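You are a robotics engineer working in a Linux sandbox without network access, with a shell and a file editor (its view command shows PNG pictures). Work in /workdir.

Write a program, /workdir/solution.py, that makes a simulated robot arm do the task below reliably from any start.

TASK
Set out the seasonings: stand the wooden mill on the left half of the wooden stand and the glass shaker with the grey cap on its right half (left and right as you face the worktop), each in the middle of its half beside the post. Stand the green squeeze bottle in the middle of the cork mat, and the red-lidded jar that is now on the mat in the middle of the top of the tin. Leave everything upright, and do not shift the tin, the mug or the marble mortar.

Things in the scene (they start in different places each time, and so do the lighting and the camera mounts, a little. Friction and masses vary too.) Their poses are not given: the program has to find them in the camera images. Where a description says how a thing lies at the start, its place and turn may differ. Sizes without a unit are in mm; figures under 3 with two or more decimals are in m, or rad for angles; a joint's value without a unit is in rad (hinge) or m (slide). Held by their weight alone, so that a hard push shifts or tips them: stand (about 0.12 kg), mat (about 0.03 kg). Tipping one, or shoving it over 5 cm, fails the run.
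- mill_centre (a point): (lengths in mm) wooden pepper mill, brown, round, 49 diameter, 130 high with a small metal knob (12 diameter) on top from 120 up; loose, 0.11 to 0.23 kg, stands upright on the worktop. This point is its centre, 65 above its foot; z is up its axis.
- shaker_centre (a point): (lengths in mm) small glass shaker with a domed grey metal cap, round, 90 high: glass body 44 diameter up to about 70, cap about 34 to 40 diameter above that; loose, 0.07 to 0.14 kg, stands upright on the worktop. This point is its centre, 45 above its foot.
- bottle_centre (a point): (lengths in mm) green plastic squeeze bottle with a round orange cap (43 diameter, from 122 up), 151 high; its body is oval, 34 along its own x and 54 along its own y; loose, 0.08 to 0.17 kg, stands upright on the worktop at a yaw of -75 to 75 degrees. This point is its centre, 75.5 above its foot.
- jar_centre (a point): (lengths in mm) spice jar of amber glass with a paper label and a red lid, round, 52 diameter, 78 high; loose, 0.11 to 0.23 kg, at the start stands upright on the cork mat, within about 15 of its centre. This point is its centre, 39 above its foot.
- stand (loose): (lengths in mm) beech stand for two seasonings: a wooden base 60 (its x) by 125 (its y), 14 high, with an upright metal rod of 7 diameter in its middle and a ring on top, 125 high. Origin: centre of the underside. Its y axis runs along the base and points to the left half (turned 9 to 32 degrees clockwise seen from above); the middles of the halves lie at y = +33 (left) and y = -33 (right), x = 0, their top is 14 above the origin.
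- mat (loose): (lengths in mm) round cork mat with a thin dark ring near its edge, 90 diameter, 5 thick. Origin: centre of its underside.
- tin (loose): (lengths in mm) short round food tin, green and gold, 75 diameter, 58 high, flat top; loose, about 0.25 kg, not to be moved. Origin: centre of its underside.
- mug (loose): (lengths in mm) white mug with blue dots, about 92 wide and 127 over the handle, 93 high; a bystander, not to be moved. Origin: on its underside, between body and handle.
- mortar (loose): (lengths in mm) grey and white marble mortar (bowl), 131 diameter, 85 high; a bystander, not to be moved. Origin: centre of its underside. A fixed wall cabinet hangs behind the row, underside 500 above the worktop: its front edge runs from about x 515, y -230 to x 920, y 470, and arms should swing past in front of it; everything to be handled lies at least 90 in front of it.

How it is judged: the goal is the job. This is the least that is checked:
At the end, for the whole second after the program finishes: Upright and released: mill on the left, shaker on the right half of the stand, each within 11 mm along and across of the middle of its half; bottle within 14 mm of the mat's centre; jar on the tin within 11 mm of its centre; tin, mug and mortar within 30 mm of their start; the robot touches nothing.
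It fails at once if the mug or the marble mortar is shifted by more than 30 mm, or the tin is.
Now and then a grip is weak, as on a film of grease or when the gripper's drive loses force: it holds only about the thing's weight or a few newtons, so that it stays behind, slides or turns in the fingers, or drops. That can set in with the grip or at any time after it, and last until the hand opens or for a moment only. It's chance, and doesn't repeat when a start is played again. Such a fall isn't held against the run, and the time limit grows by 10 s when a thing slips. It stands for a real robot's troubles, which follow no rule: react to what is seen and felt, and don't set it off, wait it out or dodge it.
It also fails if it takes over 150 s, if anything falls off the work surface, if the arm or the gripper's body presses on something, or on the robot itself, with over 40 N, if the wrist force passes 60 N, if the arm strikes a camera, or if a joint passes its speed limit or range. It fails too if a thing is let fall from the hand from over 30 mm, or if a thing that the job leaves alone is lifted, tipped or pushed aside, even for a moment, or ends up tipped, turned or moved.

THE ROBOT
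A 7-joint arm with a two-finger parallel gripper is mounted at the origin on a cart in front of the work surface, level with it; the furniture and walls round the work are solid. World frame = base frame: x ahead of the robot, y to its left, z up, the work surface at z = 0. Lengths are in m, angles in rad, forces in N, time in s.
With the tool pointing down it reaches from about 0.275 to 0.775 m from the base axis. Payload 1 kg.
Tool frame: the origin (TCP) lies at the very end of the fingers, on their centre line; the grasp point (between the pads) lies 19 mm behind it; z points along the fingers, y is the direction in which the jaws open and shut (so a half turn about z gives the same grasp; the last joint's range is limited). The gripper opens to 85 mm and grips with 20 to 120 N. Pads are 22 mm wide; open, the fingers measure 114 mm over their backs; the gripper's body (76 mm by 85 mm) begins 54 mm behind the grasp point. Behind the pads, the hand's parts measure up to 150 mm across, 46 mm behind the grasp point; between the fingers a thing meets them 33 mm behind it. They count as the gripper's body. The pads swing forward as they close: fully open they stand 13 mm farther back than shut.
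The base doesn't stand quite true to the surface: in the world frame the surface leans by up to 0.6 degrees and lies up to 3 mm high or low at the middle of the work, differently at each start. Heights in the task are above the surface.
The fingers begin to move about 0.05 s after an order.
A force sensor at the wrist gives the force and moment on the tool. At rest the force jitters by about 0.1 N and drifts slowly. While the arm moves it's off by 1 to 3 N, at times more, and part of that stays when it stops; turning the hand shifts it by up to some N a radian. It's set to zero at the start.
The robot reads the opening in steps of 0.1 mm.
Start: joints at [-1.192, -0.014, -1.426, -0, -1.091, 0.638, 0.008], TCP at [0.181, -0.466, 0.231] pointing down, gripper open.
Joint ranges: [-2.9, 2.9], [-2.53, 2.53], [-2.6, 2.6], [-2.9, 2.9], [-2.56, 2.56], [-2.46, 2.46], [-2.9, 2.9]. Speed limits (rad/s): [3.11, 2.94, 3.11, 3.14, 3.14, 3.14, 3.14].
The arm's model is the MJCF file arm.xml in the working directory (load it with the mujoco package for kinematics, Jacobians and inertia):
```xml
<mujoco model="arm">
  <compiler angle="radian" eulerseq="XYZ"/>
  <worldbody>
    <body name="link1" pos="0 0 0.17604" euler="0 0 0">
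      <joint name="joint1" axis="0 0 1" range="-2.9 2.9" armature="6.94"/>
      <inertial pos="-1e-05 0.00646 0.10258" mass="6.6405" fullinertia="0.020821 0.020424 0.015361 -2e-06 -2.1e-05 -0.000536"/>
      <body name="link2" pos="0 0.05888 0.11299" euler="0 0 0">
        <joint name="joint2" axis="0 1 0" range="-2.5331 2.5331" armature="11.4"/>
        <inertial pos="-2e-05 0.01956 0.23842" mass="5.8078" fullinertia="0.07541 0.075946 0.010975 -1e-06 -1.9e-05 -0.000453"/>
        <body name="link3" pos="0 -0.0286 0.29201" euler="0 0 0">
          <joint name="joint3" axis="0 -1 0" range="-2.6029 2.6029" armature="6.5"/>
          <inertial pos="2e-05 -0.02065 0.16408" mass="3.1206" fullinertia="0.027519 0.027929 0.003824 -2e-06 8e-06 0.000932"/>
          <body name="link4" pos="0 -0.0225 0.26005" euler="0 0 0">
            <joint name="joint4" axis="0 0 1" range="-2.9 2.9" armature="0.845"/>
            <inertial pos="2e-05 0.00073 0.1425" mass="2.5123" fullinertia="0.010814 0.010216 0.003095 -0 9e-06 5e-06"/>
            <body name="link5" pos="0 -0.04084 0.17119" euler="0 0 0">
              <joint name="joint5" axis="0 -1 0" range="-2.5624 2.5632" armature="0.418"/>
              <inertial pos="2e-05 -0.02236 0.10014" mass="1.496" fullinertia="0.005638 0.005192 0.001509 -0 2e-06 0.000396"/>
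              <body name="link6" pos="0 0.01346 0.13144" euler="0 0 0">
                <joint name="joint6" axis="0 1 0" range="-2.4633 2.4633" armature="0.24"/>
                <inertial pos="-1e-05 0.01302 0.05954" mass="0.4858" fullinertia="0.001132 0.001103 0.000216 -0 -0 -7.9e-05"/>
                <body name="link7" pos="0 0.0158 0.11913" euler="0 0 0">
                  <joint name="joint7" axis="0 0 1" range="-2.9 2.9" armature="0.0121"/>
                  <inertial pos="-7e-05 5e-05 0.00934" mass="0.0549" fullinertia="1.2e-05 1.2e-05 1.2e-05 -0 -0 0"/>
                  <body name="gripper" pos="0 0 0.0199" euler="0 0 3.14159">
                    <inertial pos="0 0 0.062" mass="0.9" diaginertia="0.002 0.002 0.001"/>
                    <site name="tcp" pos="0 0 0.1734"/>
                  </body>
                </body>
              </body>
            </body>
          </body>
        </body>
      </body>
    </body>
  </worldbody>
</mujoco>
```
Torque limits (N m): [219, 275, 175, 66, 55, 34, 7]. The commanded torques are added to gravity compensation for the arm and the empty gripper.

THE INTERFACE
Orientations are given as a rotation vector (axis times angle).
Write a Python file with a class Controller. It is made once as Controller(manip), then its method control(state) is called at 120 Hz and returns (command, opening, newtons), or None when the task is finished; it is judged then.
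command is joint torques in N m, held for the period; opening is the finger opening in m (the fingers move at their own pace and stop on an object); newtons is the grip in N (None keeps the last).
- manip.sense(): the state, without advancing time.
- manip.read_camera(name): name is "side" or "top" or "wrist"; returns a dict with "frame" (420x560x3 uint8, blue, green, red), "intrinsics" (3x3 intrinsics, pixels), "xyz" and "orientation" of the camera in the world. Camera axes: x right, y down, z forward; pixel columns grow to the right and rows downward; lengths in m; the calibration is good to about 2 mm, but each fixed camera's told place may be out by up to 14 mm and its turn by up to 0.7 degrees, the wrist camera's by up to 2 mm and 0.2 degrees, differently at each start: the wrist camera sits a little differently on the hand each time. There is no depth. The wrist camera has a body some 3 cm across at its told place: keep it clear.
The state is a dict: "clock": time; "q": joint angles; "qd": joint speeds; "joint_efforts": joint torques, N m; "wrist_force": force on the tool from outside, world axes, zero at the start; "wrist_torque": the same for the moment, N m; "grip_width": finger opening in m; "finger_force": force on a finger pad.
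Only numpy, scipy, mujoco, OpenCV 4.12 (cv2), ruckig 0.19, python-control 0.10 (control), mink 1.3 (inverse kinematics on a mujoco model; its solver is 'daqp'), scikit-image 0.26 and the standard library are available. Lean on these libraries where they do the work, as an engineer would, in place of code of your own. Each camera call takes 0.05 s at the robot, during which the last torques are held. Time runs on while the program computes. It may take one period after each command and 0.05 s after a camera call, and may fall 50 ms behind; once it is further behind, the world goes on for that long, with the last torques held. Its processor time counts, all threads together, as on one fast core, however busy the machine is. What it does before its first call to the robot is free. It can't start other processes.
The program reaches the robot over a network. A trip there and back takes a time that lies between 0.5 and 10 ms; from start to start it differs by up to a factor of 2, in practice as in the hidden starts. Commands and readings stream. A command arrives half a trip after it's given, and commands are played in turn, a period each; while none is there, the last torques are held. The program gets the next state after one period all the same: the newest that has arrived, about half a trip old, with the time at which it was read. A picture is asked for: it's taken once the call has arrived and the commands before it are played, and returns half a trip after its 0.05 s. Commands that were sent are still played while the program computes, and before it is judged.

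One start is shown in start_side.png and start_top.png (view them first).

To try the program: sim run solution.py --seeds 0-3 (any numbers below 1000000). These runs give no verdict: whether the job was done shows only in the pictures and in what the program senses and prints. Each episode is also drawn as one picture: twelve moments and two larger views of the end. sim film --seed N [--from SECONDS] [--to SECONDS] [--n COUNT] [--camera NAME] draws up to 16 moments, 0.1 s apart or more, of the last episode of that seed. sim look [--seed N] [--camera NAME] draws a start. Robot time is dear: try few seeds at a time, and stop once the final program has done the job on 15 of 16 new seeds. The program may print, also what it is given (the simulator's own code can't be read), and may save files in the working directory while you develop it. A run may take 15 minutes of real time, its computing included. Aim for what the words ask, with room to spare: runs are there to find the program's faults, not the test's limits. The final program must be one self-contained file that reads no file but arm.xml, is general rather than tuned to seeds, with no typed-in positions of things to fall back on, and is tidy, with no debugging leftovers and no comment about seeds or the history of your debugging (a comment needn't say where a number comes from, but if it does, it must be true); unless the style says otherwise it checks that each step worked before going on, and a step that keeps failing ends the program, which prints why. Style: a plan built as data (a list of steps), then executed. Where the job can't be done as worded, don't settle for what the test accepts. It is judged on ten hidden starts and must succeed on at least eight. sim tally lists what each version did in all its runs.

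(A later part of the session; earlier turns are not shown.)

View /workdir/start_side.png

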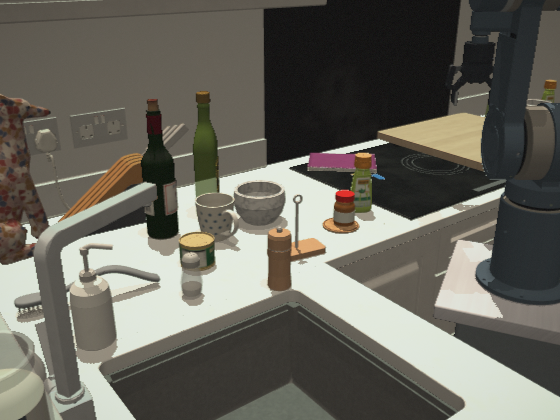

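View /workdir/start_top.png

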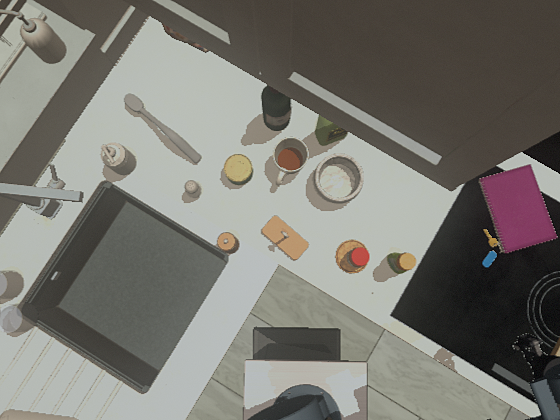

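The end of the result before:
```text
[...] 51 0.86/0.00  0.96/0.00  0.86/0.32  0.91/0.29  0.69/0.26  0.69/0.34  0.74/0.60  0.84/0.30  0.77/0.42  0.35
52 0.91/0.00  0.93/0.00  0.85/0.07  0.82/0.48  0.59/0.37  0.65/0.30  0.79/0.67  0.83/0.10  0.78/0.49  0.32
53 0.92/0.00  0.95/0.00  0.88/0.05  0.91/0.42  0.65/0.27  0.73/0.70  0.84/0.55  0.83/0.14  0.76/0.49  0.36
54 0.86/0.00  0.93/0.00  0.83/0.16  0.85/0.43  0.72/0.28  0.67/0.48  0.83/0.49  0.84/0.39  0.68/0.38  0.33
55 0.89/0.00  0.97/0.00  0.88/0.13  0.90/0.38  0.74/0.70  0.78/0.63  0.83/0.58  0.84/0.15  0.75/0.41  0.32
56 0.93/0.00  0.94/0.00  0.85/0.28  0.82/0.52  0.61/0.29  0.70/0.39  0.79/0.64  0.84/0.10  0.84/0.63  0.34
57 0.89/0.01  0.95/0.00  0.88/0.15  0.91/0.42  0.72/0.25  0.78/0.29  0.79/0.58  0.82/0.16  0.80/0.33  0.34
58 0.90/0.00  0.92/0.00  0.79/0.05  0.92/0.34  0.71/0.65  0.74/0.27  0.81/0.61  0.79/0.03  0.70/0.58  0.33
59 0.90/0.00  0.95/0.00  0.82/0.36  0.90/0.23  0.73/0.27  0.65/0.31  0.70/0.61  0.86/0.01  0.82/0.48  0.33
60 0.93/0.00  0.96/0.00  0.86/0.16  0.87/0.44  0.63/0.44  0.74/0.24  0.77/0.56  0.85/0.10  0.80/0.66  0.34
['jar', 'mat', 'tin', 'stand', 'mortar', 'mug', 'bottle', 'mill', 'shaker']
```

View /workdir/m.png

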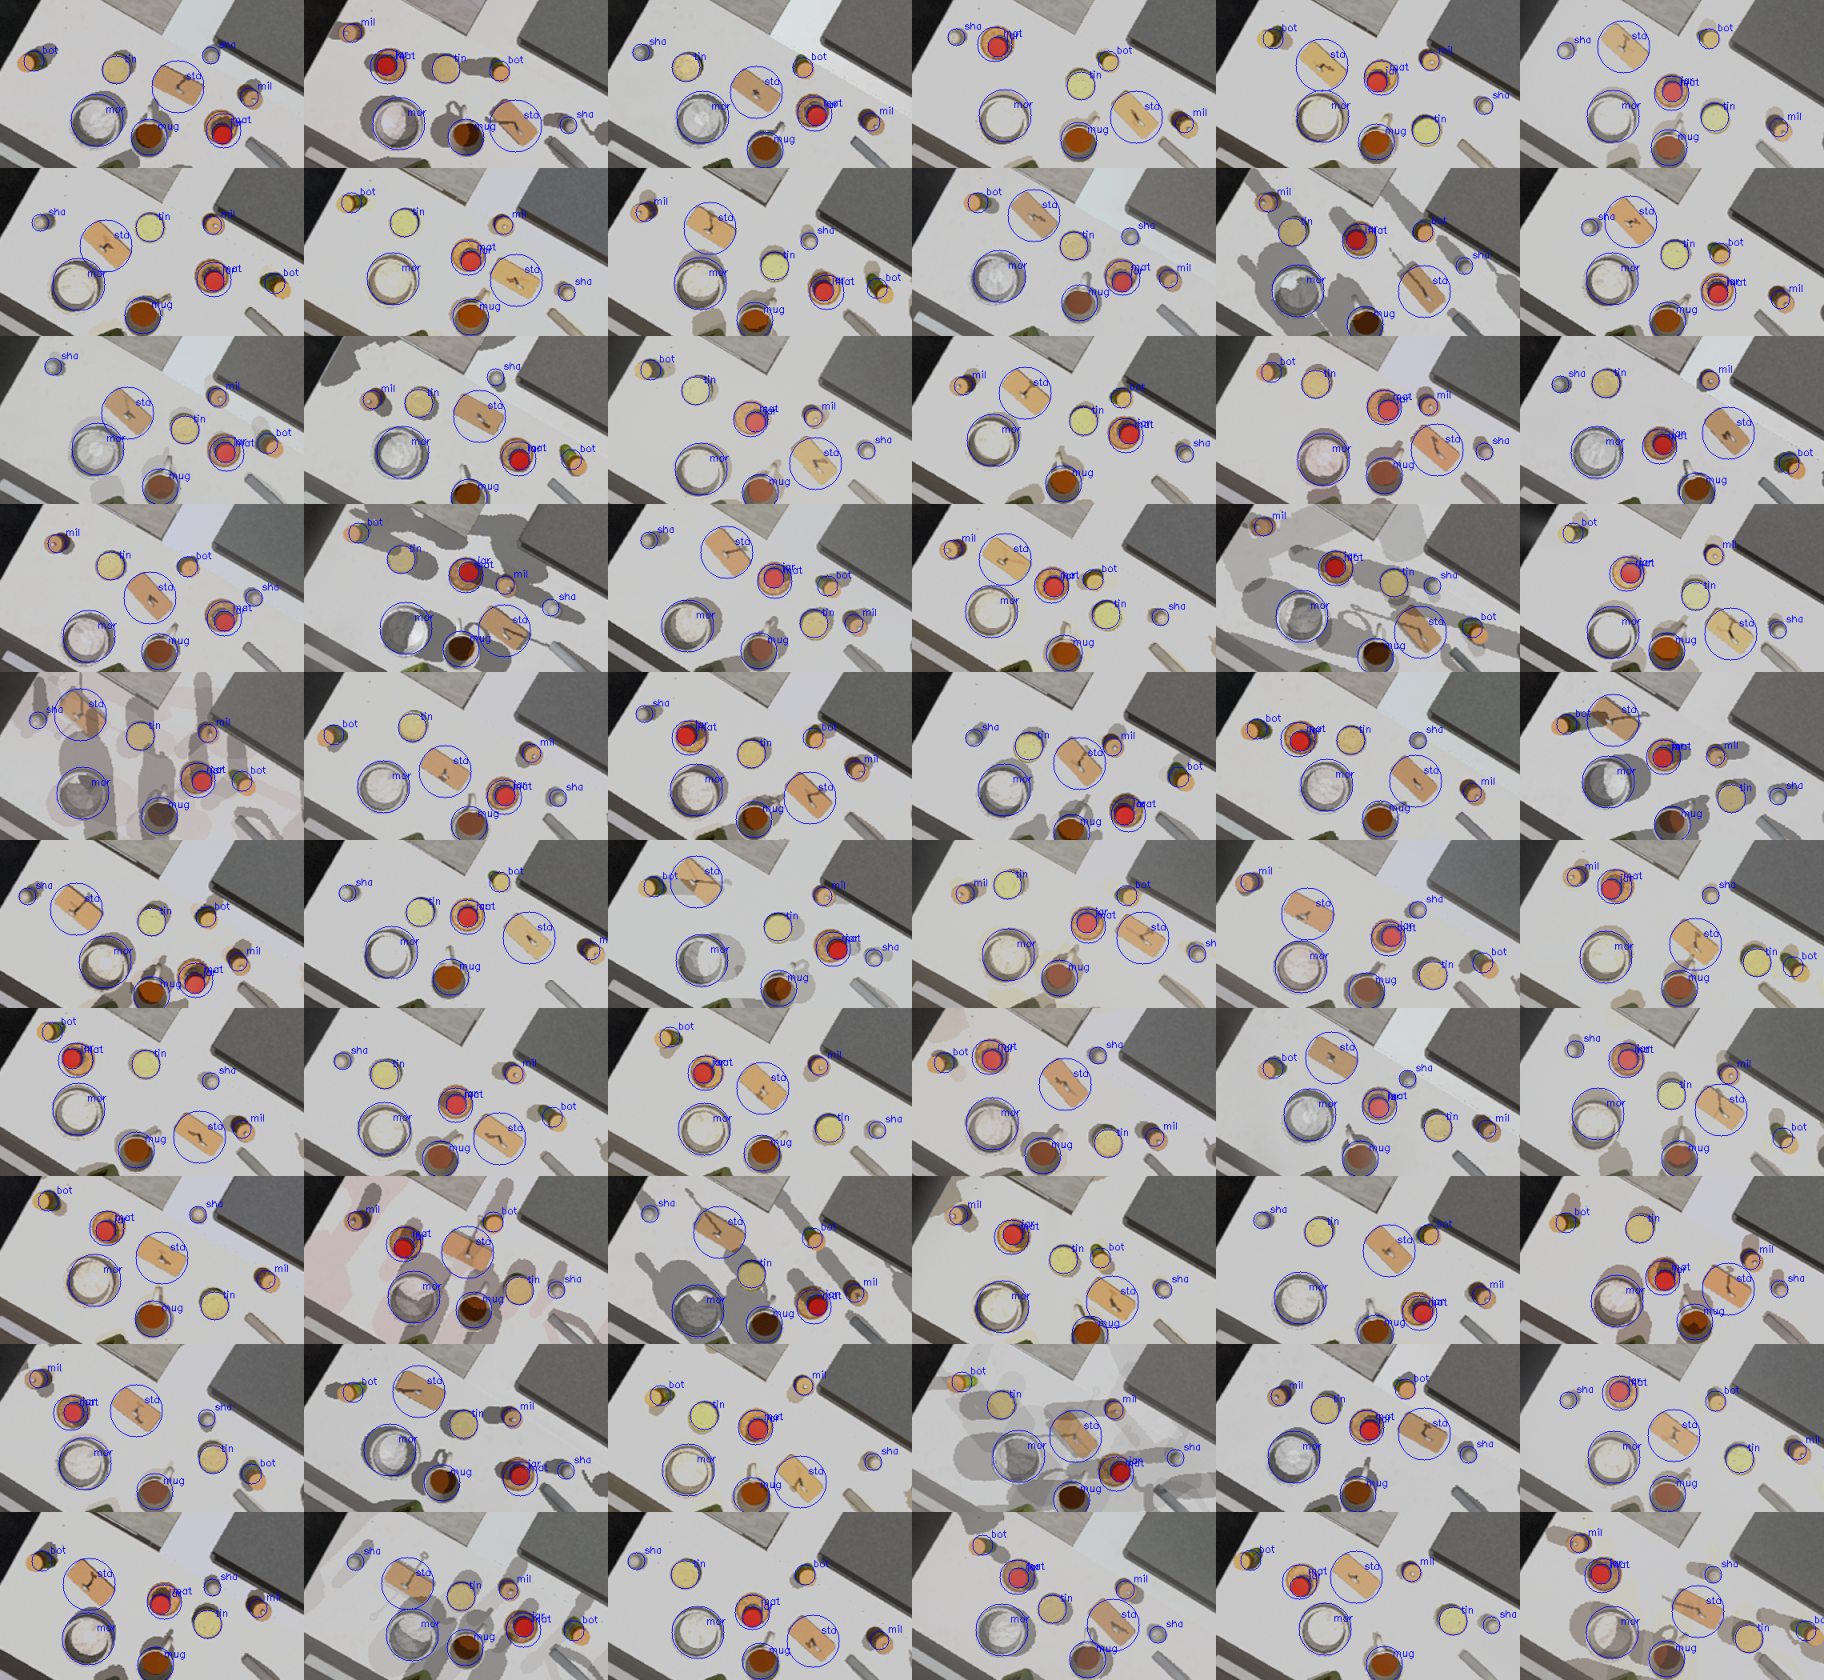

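```bash
cd /workdir; python - <<'E'
v=open('dev/vis.py').read()
body=v[v.index('# ---------------------------------------------------------------- the scene'):]
# the mill is looked for before the bottle
b=body[body.index('    "bottle"'):body.index('    "mill"')]
body=body.replace(b,'').replace('    "shaker"',b+'    "shaker"')
head='''"""Set out the seasonings: mill and shaker on the stand, bottle on the mat, jar on the tin.

The top camera finds everything roughly; the wrist camera measures each thing from
straight above. A plan (a list of steps) is built from what was seen and then executed.
Steps are generators that yield once per control period.
"""
from dataclasses import dataclass, replace
from itertools import permutations

import cv2
import mink
import mujoco
import numpy as np
import ruckig
from scipy.interpolate import CubicSpline
from scipy.ndimage import gaussian_filter1d, map_coordinates, maximum_filter, maximum_filter1d
from scipy.optimize import minimize
from scipy.spatial.transform import Rotation
from skimage.graph import route_through_array

cv2.setNumThreads(1)

'''
tail='''

def refine(view, shape, pose):
    """Slide, turn and scale the outline onto the edges, to a fraction of a pixel."""
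    step = 0.0005
    points = grid(pose.xy, shape.radius + 0.008, step)
    field = edge_field(view.plan(points, pose.base + shape.face_z), 0.06)
    field = [cv2.GaussianBlur(f, (0, 0), 1.0) for f in field]

    def misfit(x):
        offsets, normals = outline(shape.face, pose.yaw + x[3] / shape.radius)
        cells = (pose.xy + x[:2] + offsets * (1 + x[2] / shape.radius) - points[0, 0]).T / step
        return -sum(np.mean(map_coordinates(f, cells, order=1) * w) for f, w in zip(field, doubled(normals)))

    simplex = np.vstack([np.zeros(4), 0.0008 * np.eye(4)])
    x = minimize(misfit, simplex[0], method="Nelder-Mead",
                 options=dict(initial_simplex=simplex, xatol=5e-5, maxfev=150)).x
    return replace(pose, xy=pose.xy + x[:2], yaw=pose.yaw + x[3] / shape.radius)


def measure(view, name, guess, spread):
    """Pose of a thing within spread of the guess in a close view, or None if it isn't there."""
    shape = SHAPES[name]
    points = grid(guess.xy, shape.radius + spread, 0.001)
    yaws = guess.yaw + np.radians(np.arange(-10, 11, 2) if name == "stand" else [0])
    score, yaw = match(view, shape, points, guess.base, yaws)
    score *= np.linalg.norm(points - guess.xy, axis=-1) < spread
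    best = np.unravel_index(score.argmax(), score.shape)
    if score[best] < MIN_SCORE:
        return None
    return refine(view, shape, Pose(points[best], yaw[best], guess.base))


def candidates(view, name, others, count):
    """Likely poses of a thing on the worktop in a wide view, away from the others."""
    shape = SHAPES[name]
    points = grid(CABINET.mean(0) + 0.2 * FORWARD - 0.15 * ALONG, (0.3, 0.5), 0.002)
    near, far = (-0.09, 0.13) if name in BYSTANDERS else (0.04, 0.37)
    allowed = (depth(points) > near) & (depth(points) < far) & (np.linalg.norm(points, axis=-1) < REACH[1])
    for other, pose in others.items():
        if {name, other} != {"jar", "mat"}:
            apart = 0.8 * (shape.face[1] + SHAPES[other].face[1]) + 0.01
            allowed &= np.linalg.norm(points - pose.xy, axis=-1) > apart
    yaws = heading(ALONG) + np.radians(np.arange(-42, 43, 6) if name == "stand" else [0])
    score, yaw = match(view, shape, points, 0.0, yaws)
    score *= allowed
    return [Pose(points[i], yaw[i]) for i in peaks(score, count) if score[i] > MIN_SCORE]


# ---------------------------------------------------------------- geometry of the moves


def obstacles(scene, without):
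    """The scene as upright cylinders: (centre, radius, top)."""
    found = []
    for name, pose in scene.items():
        shape = SHAPES[name]
        if name == "stand":
            found += [(pose.xy + y * unit(pose.yaw), 0.036, shape.height) for y in (-HALF, 0, HALF)]
            found.append((pose.xy, RING_RADIUS, POST_HEIGHT))
        elif name != without:
            found.append((pose.xy, shape.radius, pose.base + shape.height))
        if name == "mug":
            found.append((pose.xy, HANDLE_REACH, HANDLE_HEIGHT))
    return found


def hand_boxes(opening):
    """The hand as boxes: (start above the finger tips, half width, half span along the jaws)."""
    return [(0.0, 0.012, opening / 2 + 0.015), (0.03, 0.016, opening / 2 + 0.028),
            (0.05, 0.020, 0.075), (0.07, 0.040, 0.075)]


def choose_yaw(scene, name, pose, preferred):
    """The hand's yaw that leaves most room round a thing at the given pose."""
    shape = SHAPES[name]
    yaws = heading(-FORWARD) + np.radians(np.arange(-108, 109, 3))
    x_axes, y_axes = unit(yaws), unit(yaws + np.pi / 2)
    cost = 0.02 * np.abs(yaws - preferred)
    for centre, radius, top in obstacles(scene, name):
        room = np.full(len(yaws), np.inf)
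        for start, width, span in hand_boxes(shape.grip_width + PLAY):
            if top + 0.006 > pose.base + shape.grip_z + start:
                x, y = np.abs(x_axes @ (centre - pose.xy)), np.abs(y_axes @ (centre - pose.xy))
                room = np.minimum(room, np.hypot((x - width).clip(0), (y - span).clip(0)) - radius)
        cost += (1 - room / 0.025).clip(0) ** 2
    cost += 100 * (np.abs(yaws - heading(pose.xy)) > 2.5)
    cost += 100 * (depth(pose.xy - CAMERA_OFFSET * x_axes) < min(0.09, depth(pose.xy)))
    return yaws[cost.argmin()]


def carry_heights(scene, name, points):
    """Height a carried thing's foot needs over each point, and where it would land badly."""
    shape = SHAPES[name]
    height = np.full(points.shape[:-1], CARRY_HEIGHT)
    uneven = depth(points) > WORKTOP_DEPTH
    for centre, radius, top in obstacles(scene, name):
        gap = np.linalg.norm(points - centre, axis=-1) - radius - MARGIN
        over = gap < shape.radius
        uneven |= over
        height = np.maximum(height, over * (top + (CARRY_HEIGHT if top < 0.06 else 0.025)))
        for start, width, span in hand_boxes(shape.grip_width):
            height = np.maximum(height, (gap < np.hypot(width, span)) * (top + 0.012 - start - shape.grip_z))
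    return height, uneven


def route(scene, name, start, end):
    """Path (x, y, foot height) and cost of a carry that keeps low and over bare worktop."""
    step = 0.005
    points = grid((start + end) / 2, np.abs(end - start) / 2 + 0.12, step)
    height, uneven = carry_heights(scene, name, points)
    cost = 1 + 4 * uneven + 60 * (height - CARRY_HEIGHT) + 100 * (depth(points) < 0.085)
    cost = np.maximum(cost, cv2.GaussianBlur(cost, (0, 0), 2))
    cells, total = route_through_array(cost, *(np.round((p - points[0, 0]) / step).astype(int) for p in (start, end)))
    path = np.vstack([start, points[tuple(np.transpose(cells))][1:-1], end])
    path = gaussian_filter1d(np.pad(path, ((12, 12), (0, 0)), "reflect", reflect_type="odd"), 3, axis=0)[12:-12]
    height = maximum_filter1d(carry_heights(scene, name, path)[0], 17, mode="nearest")
    return np.c_[path, gaussian_filter1d(height, 3.5, mode="nearest")], total


# ---------------------------------------------------------------- the arm


class Arm:
    """Computed-torque control along paths of (x, y, z, yaw) with the tool pointing down."""

    BANDWIDTH = np.array([20, 20, 20, 22, 24, 26, 32.0])
    DRY_FRICTION = np.array([7.5, 16.5, 9.5, 1.5, 1.8, 1.2, 0.3])
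    VISCOUS_FRICTION = np.array([3.0, 7.0, 4.0, 0.6, 0.6, 0.4, 0.2])
    TORQUE_LIMIT = np.array([219, 275, 175, 66, 55, 34, 7.0])
    POSTURE = np.array([0, 0, -1.43, 0, -1.09, 0.64, 0])
    TURN_LENGTH = 0.16  # a radian of yaw counts as this much path

    def __init__(self):
        self.model = mujoco.MjModel.from_xml_path("arm.xml")
        self.model.opt.gravity[:] = 0
        self.data = mujoco.MjData(self.model)
        self.configuration = mink.Configuration(self.model)
        self.tool_task = mink.FrameTask("tcp", "site", 1.0, 0.5)
        self.posture_task = mink.PostureTask(self.model, 1e-3 * np.array([0, 1, 1, 3, 1, 3, 0]), gain=0.1)
        self.posture_task.set_target(self.POSTURE)
        self.state = self.reference = None
        self.integral = np.zeros(7)
        self.opening = FULL_OPENING

    def update(self, state):
        self.state = state
        if self.reference is None:
            self.hold(state["q"])

    def hold(self, q):
        self.reference = np.array(q), np.zeros(7), np.zeros(7)

    def torques(self):
        q, qd, qdd = self.reference
        error = q - self.state["q"]
        self.integral = np.clip(self.integral + 4 * PERIOD * error, -0.03, 0.03)
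        self.data.qpos[:], self.data.qvel[:] = self.state["q"], qd
        mujoco.mj_forward(self.model, self.data)
        w = self.BANDWIDTH
        torque = np.zeros(7)
        mujoco.mj_mulM(self.model, self.data, torque,
                       qdd + w * w * (error + self.integral) + 1.6 * w * (qd - self.state["qd"]))
        torque += self.data.qfrc_bias + self.VISCOUS_FRICTION * qd + self.DRY_FRICTION * np.tanh(qd / 0.004)
        return np.clip(torque, -self.TORQUE_LIMIT, self.TORQUE_LIMIT)

    def pose(self):
        """The commanded (x, y, z, yaw); yaw is the heading of the side that carries the camera."""
        self.configuration.update(self.reference[0])
        tool = self.configuration.get_transform_frame_to_world("tcp", "site")
        yaw = heading(tool.rotation().as_matrix()[:2, 0])
        azimuth = heading(tool.translation()[:2])
        return np.r_[tool.translation(), azimuth + (yaw - azimuth + np.pi) % (2 * np.pi) - np.pi]

    def solve(self, pose, q):
        rotation = mink.SO3.from_z_radians(pose[3]) @ mink.SO3.from_x_radians(np.pi)
        self.tool_task.set_target(mink.SE3.from_rotation_and_translation(rotation, pose[:3]))
        self.configuration.update(q)
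        for _ in range(3):
            velocity = mink.solve_ik(self.configuration, [self.tool_task, self.posture_task], 1.0, "daqp", 1e-9)
            self.configuration.integrate_inplace(velocity, 1.0)
        if np.linalg.norm(self.tool_task.compute_error(self.configuration)) > 0.002:
            raise StepFailed(f"the arm can't reach {np.round(pose, 3)}")
        return self.configuration.q.copy()

    def follow(self, poses, speed, stop=None):
        """Move through the poses; brake and return True as soon as stop() holds."""
        poses = np.vstack([self.pose(), poses])
        lengths = np.linalg.norm(np.diff(poses, axis=0) * [1, 1, 1, self.TURN_LENGTH], axis=1)
        arc = np.r_[0, np.cumsum(lengths)]
        if arc[-1] < 1e-4:
            return False
        knots = np.linspace(0, arc[-1], int(arc[-1] / 0.015) + 3)
        joints = [self.reference[0]]
        for i, pose in enumerate(np.transpose([np.interp(knots[1:], arc, column) for column in poses.T])):
            joints.append(self.solve(pose, joints[-1]))
            if i % 3 == 2:
                yield
        path = CubicSpline(knots, joints)

        timing, profile, request = ruckig.Ruckig(1), ruckig.Trajectory(1), ruckig.InputParameter(1)
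        request.target_position = [arc[-1]]
        request.max_velocity = [min(speed, 2.0 / np.abs(path(knots, 1)).max())]
        request.max_acceleration, request.max_jerk = [0.9], [6.0]
        timing.calculate(request, profile)
        began, stopped = self.state["clock"], False
        while (elapsed := self.state["clock"] - began) < profile.duration:
            (s,), (v,), (a,) = profile.at_time(elapsed)
            self.reference = path(s), path(s, 1) * v, path(s, 2) * v * v + path(s, 1) * a
            if not stopped and stop and stop():
                request.current_position, request.current_velocity, request.current_acceleration = [s], [v], [a]
                request.control_interface = ruckig.ControlInterface.Velocity
                request.max_acceleration, request.max_jerk = [1.5], [40.0]
                timing.calculate(request, profile)
                began, stopped = self.state["clock"], True
            yield
        self.hold(path(profile.at_time(profile.duration)[0][0]))
        return stopped

    def move_z(self, z, speed, stop=None):
        pose = self.pose()
        pose[2] = z
        return (yield from self.follow(pose, speed, stop))

    def wait(self, seconds):
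        until = self.state["clock"] + seconds
        while self.state["clock"] < until:
            yield

    def fingers(self, opening):
        """Open or close, and wait until the fingers have come to rest."""
        self.opening = min(opening, FULL_OPENING)
        yield from self.wait(0.12)
        for _ in range(25):
            before = self.state["grip_width"]
            yield from self.wait(0.08)
            if abs(self.state["grip_width"] - before) < 0.0003:
                break

    def push_guard(self, newtons):
        """A stop condition: the smoothed wrist force has changed by more than this."""
        zero = np.array(self.state["wrist_force"])
        change = np.zeros(3)

        def pushed():
            change[:] += 0.4 * (self.state["wrist_force"] - zero - change)
            return np.linalg.norm(change) > newtons

        return pushed


# ---------------------------------------------------------------- the job


class StepFailed(Exception):
    """A step did not work; the message says why."""


@dataclass(frozen=True)
class Step:
    action: str
    thing: str = ""


def goal(scene, name):
    """Where a thing belongs, and the point beside it at which it is lowered."""
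    support, side = PLACES[name]
    pose = scene[support]
    outward = side * unit(pose.yaw)
    place = Pose(pose.xy + SEAT.get(name, 0) * outward, base=SHAPES[support].height)
    return place, pose.xy + (RING_RADIUS + SHAPES[name].radius + MARGIN + 0.002) * outward


def build_plan(scene):
    """Put the things in place in the order with the safest carries, then check them all again."""
    def cost(order):
        after, total = dict(scene), 0
        for name in order:
            place, approach = goal(after, name)
            total += route(after, name, after[name].xy, approach)[1]
            after[name] = place
        return total

    orders = [o for o in permutations(PLACES) if all(o.index(a) < o.index(b) for a, b in PRECEDENCE)]
    order = min(orders, key=cost)
    return [Step("put", name) for name in order] + [Step("confirm", name) for name in order[-2::-1]]


class Controller:
    def __init__(self, manip):
        self.manip = manip
        self.arm = Arm()
        self.scene = {}
        self.program = self.run()

    def control(self, state):
        self.arm.update(state)
        try:
            next(self.program)
        except StopIteration:
            return None
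        return self.arm.torques(), self.arm.opening, GRIP_FORCE

    def run(self):
        if (yield from self.execute([Step("survey")])) and (yield from self.execute(build_plan(self.scene))):
            self.say("all four things are in place")
        yield from self.withdraw()

    def execute(self, plan):
        for step in plan:
            for _ in range(ATTEMPTS):
                try:
                    yield from getattr(self, step.action)(step.thing)
                    break
                except StepFailed as failure:
                    reason = failure
                    self.say(f"{step.action} {step.thing}: {reason}")
                    yield from self.withdraw()
            else:
                self.say(f"giving up after {ATTEMPTS} attempts to {step.action} {step.thing}: {reason}")
                return False
        return True

    def say(self, text):
        print(f"[{self.arm.state['clock']:5.1f} s] {text}")

    # -- looking

    def view_from_above(self, xy, yaw):
        yield from self.arm.follow(np.r_[xy - CAMERA_OFFSET * unit(yaw), HOVER, yaw], FAST)
        yield from self.arm.wait(0.12)
        view = View(self.manip.read_camera("wrist"))
        yield
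        return view

    def look(self, name, guess, yaw, spread=0.03):
        """Measure a thing from straight above. With the yaw the hand will work at, the error
        of the camera's mount is the same at picking and at placing, and cancels."""
        pose = measure((yield from self.view_from_above(guess.xy, yaw)), name, guess, spread)
        yield
        return pose

    def survey(self, _):
        """Find everything in the top view, and have a close look at each thing to be handled."""
        view = View(self.manip.read_camera("top"))
        rough, options = {}, {}
        for name in SHAPES:
            options[name] = candidates(view, name, rough, 3)
            if not options[name]:
                raise StepFailed(f"the top camera doesn't show the {name}")
            rough[name] = options[name][0]
            yield
        self.scene, shifts = {}, []
        for name in sorted(set(SHAPES) - {*BYSTANDERS, "mat"}, key=lambda n: rough[n].xy @ ALONG):
            for option in options[name]:
                guess = replace(option, xy=option.xy + (np.median(shifts, 0) if shifts else 0),
                                base=SHAPES["mat"].height if name == "jar" else 0.0)
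                pose = yield from self.look(name, guess, heading(-FORWARD), 0.045)
                if pose:
                    self.scene[name] = pose
                    shifts.append(pose.xy - option.xy)
                    break
            else:
                raise StepFailed(f"the wrist camera doesn't show the {name}")
        for name in (*BYSTANDERS, "mat"):
            self.scene[name] = replace(rough[name], xy=rough[name].xy + np.median(shifts, 0))

    def locate(self, name, yaw):
        """Measure a thing again near where it was last known to be."""
        pose = yield from self.look(name, self.scene[name], yaw)
        if pose is None:
            raise StepFailed(f"the {name} isn't seen where it should be")
        self.scene[name] = pose
        return pose

    # -- handling

    def withdraw(self):
        """Let go, if need be, and rise clear of everything."""
        if self.arm.opening == 0:
            yield from self.arm.fingers(self.arm.state["grip_width"] + PLAY)
        yield from self.arm.move_z(HOVER, BRISK)
        self.arm.opening = FULL_OPENING

    def grip_lost(self):
        return self.arm.state["grip_width"] < 0.028

    def pick(self, name, yaw):
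        arm, shape = self.arm, SHAPES[name]
        pose = yield from self.locate(name, yaw)
        arm.opening = shape.grip_width + PLAY
        yield from arm.follow(np.r_[pose.xy, HOVER, yaw], FAST)
        yield from arm.move_z(pose.base + shape.height + 0.015, BRISK)
        if (yield from arm.move_z(pose.base + shape.grip_z, 0.08, arm.push_guard(8))):
            raise StepFailed(f"the hand met something on its way down to the {name}")
        yield from arm.fingers(0)
        if abs(arm.state["grip_width"] - shape.grip_width) > 0.012:
            raise StepFailed(f"the fingers closed to {arm.state['grip_width']:.3f} m, which isn't the {name}")

    def carry(self, name, end, yaw):
        arm, shape = self.arm, SHAPES[name]
        start = arm.pose()
        path = route(self.scene, name, start[:2], end)[0] + [0, 0, shape.grip_z]
        yaws = np.linspace(start[3], yaw, len(path))
        lost = yield from arm.move_z(path[0, 2], CARRY_SPEED, self.grip_lost)
        lost = lost or (yield from arm.follow(np.c_[path, yaws], CARRY_SPEED, self.grip_lost))
        if lost:
            self.dropped(name)

    def dropped(self, name):
        self.scene[name] = Pose(self.arm.pose()[:2])
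        raise StepFailed(f"the {name} slipped out of the fingers")

    def touch_down(self, name, base):
        """Lower the held thing until it stands; it may have slid down in the fingers."""
        arm = self.arm
        yield from arm.wait(0.1)
        touched = arm.push_guard(TOUCH_FORCE)
        yield from arm.move_z(base + SHAPES[name].grip_z - 0.008, SLOW, lambda: touched() or self.grip_lost())
        if self.grip_lost():
            self.dropped(name)

    def set_down(self, name, place):
        arm = self.arm
        yield from self.touch_down(name, place.base)
        pose = arm.pose()
        if np.linalg.norm(pose[:2] - place.xy) > 0.001:
            yield from arm.move_z(pose[2] + 0.004, SLOW)
            yield from arm.follow(np.r_[place.xy, pose[2] + 0.004, pose[3]], SLOW)
            yield from self.touch_down(name, place.base)
        arm.hold(arm.state["q"])
        self.scene[name] = place
        yield from self.withdraw()

    def offset(self, name):
        return np.linalg.norm(self.scene[name].xy - goal(self.scene, name)[0].xy)

    def put(self, name):
        """Move a thing to its place and see that it stands there."""
        scene = self.scene
        pick_yaw = choose_yaw(scene, name, scene[name], heading(-FORWARD))
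        place_yaw = choose_yaw(scene, name, goal(scene, name)[0], pick_yaw)
        pick_yaw = choose_yaw(scene, name, scene[name], place_yaw)
        yield from self.locate(PLACES[name][0], place_yaw)
        place, approach = goal(scene, name)
        yield from self.pick(name, pick_yaw)
        yield from self.carry(name, approach, place_yaw)
        yield from self.set_down(name, place)
        yield from self.locate(name, place_yaw)
        if self.offset(name) > TOLERANCE:
            raise StepFailed(f"the {name} stands {1000 * self.offset(name):.0f} mm from its place")
        self.say(f"the {name} stands {1000 * self.offset(name):.1f} mm from its place")

    def confirm(self, name):
        """See that a thing is still in its place, and put it back if it isn't."""
        yield from self.locate(name, heading(-FORWARD))
        if self.offset(name) > TOLERANCE:
            yield from self.put(name)
'''
body=body.replace('''REACH = (0.275, 0.775)
''','''WORKTOP_DEPTH = 0.255  # a thing stands safely up to this far in front of the cabinet
REACH = (0.275, 0.775)
POST_HEIGHT, RING_RADIUS, HALF = 0.125, 0.0125, 0.033
HANDLE_REACH, HANDLE_HEIGHT = 0.081, 0.085  # the mug's handle, whichever way it points

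BYSTANDERS = ("mortar", "mug")
PLACES = {"jar": ("tin", 0), "bottle": ("mat", 0), "shaker": ("stand", -1), "mill": ("stand", 1)}
SEAT = {"shaker": HALF, "mill": 0.0375}
PRECEDENCE = [("jar", "bottle"), ("shaker", "mill")]

PERIOD = 1 / 120
FULL_OPENING, PLAY, GRIP_FORCE = 0.085, 0.022, 50.0
CAMERA_OFFSET = 0.071  # from the tool's axis to the wrist camera
HOVER = 0.185  # finger tips clear everything at this height
CARRY_HEIGHT = 0.047  # more than a thing can slide in the fingers
MARGIN = 0.008
FAST, BRISK, CARRY_SPEED, SLOW = 0.4, 0.25, 0.18, 0.025
TOUCH_FORCE = 3.5
MIN_SCORE = 0.3
TOLERANCE = 0.006
ATTEMPTS = 4
''').replace('''def circle(radius)''','''@dataclass(frozen=True)
class Pose:
    xy: np.ndarray
    yaw: float = 0.0  # heading of the long axis
    base: float = 0.0  # height of what it stands on


def circle(radius)''').replace('''def ramp(''','''def heading(vector):
    return np.arctan2(vector[1], vector[0])


def depth(xy):
    """Distance in front of the cabinet's edge."""
    return (xy - CABINET[0]) @ FORWARD


def ramp(''')
open('solution.py','w').write(head+body.rstrip('\n')+'\n'+tail)
E
cat > dev/tail.py <<'E'

import pickle,time
_C=Controller;_measure=measure;MEAS=[]
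def measure(view,name,guess,spread):
    t=time.process_time();r=_measure(view,name,guess,spread)
    MEAS.append((name,(guess.xy,guess.yaw,guess.base),spread,r and (r.xy,r.yaw,r.base),len(PICS)-1))
    if VERBOSE:print('   meas',name,r and (np.round(r.xy*1e3,1),round(r.yaw,3),np.round((r.xy-guess.xy)*1e3,1)),'%.2f'%(time.process_time()-t))
    return r
PICS=[];VERBOSE=True
class Spy:
    def __init__(s,m):s.m=m
    def read_camera(s,n):
        r=s.m.read_camera(n);PICS.append(dict(r,name=n));return r
class Controller(_C):
    def __init__(s,m):
        super().__init__(Spy(m));s.log=[];s.said=[]
    def say(s,t):
        super().say(t);s.said.append((s.arm.state['clock'],t))
    def control(s,st):
        try:r=super().control(st)
        except Exception:
            import traceback;print(traceback.format_exc());r=None
        s.log.append(np.r_[st['clock'],s.arm.reference[0],st['q'],st['wrist_force'],st['wrist_torque'],st['grip_width'],st['finger_force'],s.arm.opening])
        if r is None or len(s.log)%2400==0:
            fn='data/r_%06d.pkl'%(PICS[0]['xyz'][0]*1e6);pickle.dump((PICS,MEAS,np.array(s.log),s.said),open(fn,'wb'))
            if r is None:print(fn)
        return r
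E
cat > dev/go.sh <<'E'
cd /workdir; cat solution.py dev/tail.py $2 > dev/run.py; sim run dev/run.py --seeds $1
E
python - <<'E'
import sys,pickle,time;sys.path.insert(0,'.')
from solution import *
pics,_=pickle.load(open('data/s_350447.pkl','rb'))
v=View(pics[0]);sc={}
t=time.time()
for n in SHAPES: sc[n]=candidates(v,n,sc,3)[0];print(n,sc[n],depth(sc[n].xy))
print(time.time()-t);t=time.time();print(build_plan(sc),time.time()-t)
for n,i in(('mill',6),('shaker',7),('stand',7),('tin',8),('jar',6),('mat',6)):
    t=time.time();print(n,measure(View(pics[i]),n,sc[n],.045),time.time()-t)
for n in PLACES:
    p,a=goal(sc,n);print(n,np.degrees([choose_yaw(sc,n,sc[n],0),choose_yaw(sc,n,p,0)]),route(sc,n,sc[n].xy,a)[0][::6].round(3).T)
E
```

```text
jar Pose(xy=array([0.63326765, 0.24432341]), yaw=np.float64(1.0462821659512), base=0.0) 0.13516900560549266
mat Pose(xy=array([0.62726765, 0.24832341]), yaw=np.float64(1.0462821659512), base=0.0) 0.1423655798449745
tin Pose(xy=array([ 0.47126765, -0.02167659]), yaw=np.float64(1.0462821659512), base=0.0) 0.14218010112746207
stand Pose(xy=array([0.51726765, 0.13432341]), yaw=np.float64(1.1510019210708597), base=0.0) 0.18048763891769357
mortar Pose(xy=array([ 0.60126765, -0.06767659]), yaw=np.float64(1.0462821659512), base=0.0) 0.006619889121552365
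mug Pose(xy=array([0.64126765, 0.06232341]), yaw=np.float64(1.0462821659512), base=0.0) 0.037100225032759816
mill Pose(xy=array([0.54126765, 0.31232341]), yaw=np.float64(1.0462821659512), base=0.0) 0.2488550941927711
bottle Pose(xy=array([ 0.45126765, -0.22567659]), yaw=np.float64(1.0462821659512), base=0.0) 0.057329770489447616
shaker Pose(xy=array([0.43726765, 0.21632341]), yaw=np.float64(1.0462821659512), base=0.0) 0.2907980148462461
0.6165931224822998
[Step(action='put', thing='shaker'), Step(action='put', thing='jar'), Step(action='put', thing='mill'), Step(action='put', thing='bottle'), Step(action='confirm', thing='mill'), Step(action='confirm', thing='jar'), Step(action='confirm', thing='shaker')] 0.07299542427062988
mill Pose(xy=array([0.55162648, 0.29642021]), yaw=np.float64(1.061889292969463), base=0.0) 0.012685060501098633
shaker Pose(xy=array([0.44682326, 0.20055871]), yaw=np.float64(1.0696019243703332), base=0.0) 0.013683795928955078
stand Pose(xy=array([0.52558254, 0.11711959]), yaw=np.float64(1.101343307709672), base=0.0) 0.09070158004760742
tin Pose(xy=array([ 0.48449403, -0.03790907]), yaw=np.float64(1.0809378992987158), base=0.0) 0.015149116516113281
jar Pose(xy=array([0.64353365, 0.22774632]), yaw=np.float64(1.0652039881300497), base=0.0) 0.012381553649902344
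mat Pose(xy=array([0.63475341, 0.23181828]), yaw=np.float64(1.0758752293908207), base=0.0) 0.017120838165283203
jar [-0.05244771 -0.05244771] [[0.633 0.602 0.572 0.542 0.512 0.482 0.453 0.431 0.422 0.419 0.426 0.451]
 [0.244 0.222 0.216 0.216 0.208 0.181 0.151 0.121 0.091 0.061 0.031 0.002]
 [0.056 0.06  0.063 0.078 0.096 0.099 0.098 0.084 0.066 0.092 0.105 0.105]]
bottle [-0.05244771 -0.05244771] [[ 0.451  0.42   0.398  0.391  0.378  0.374  0.374  0.376  0.386  0.405
   0.418  0.424  0.441  0.469  0.499  0.529  0.559  0.589  0.618]
 [-0.226 -0.194 -0.164 -0.134 -0.104 -0.074 -0.044 -0.014  0.016  0.046
   0.076  0.106  0.136  0.166  0.196  0.225  0.242  0.246  0.247]
 [ 0.047  0.047  0.047  0.047  0.047  0.047  0.047  0.047  0.047  0.047
   0.049  0.058  0.061  0.061  0.062  0.08   0.101  0.103  0.103]]
shaker [-5.24477112e-02  6.89475523e+01] [[0.437 0.438 0.442 0.455 0.484]
 [0.216 0.185 0.155 0.125 0.1  ]
 [0.047 0.055 0.076 0.088 0.089]]
mill [-5.24477112e-02  6.59475523e+01] [[0.541 0.539 0.535 0.538 0.538]
 [0.312 0.285 0.255 0.225 0.195]
 [0.047 0.05  0.059 0.061 0.061]]
```

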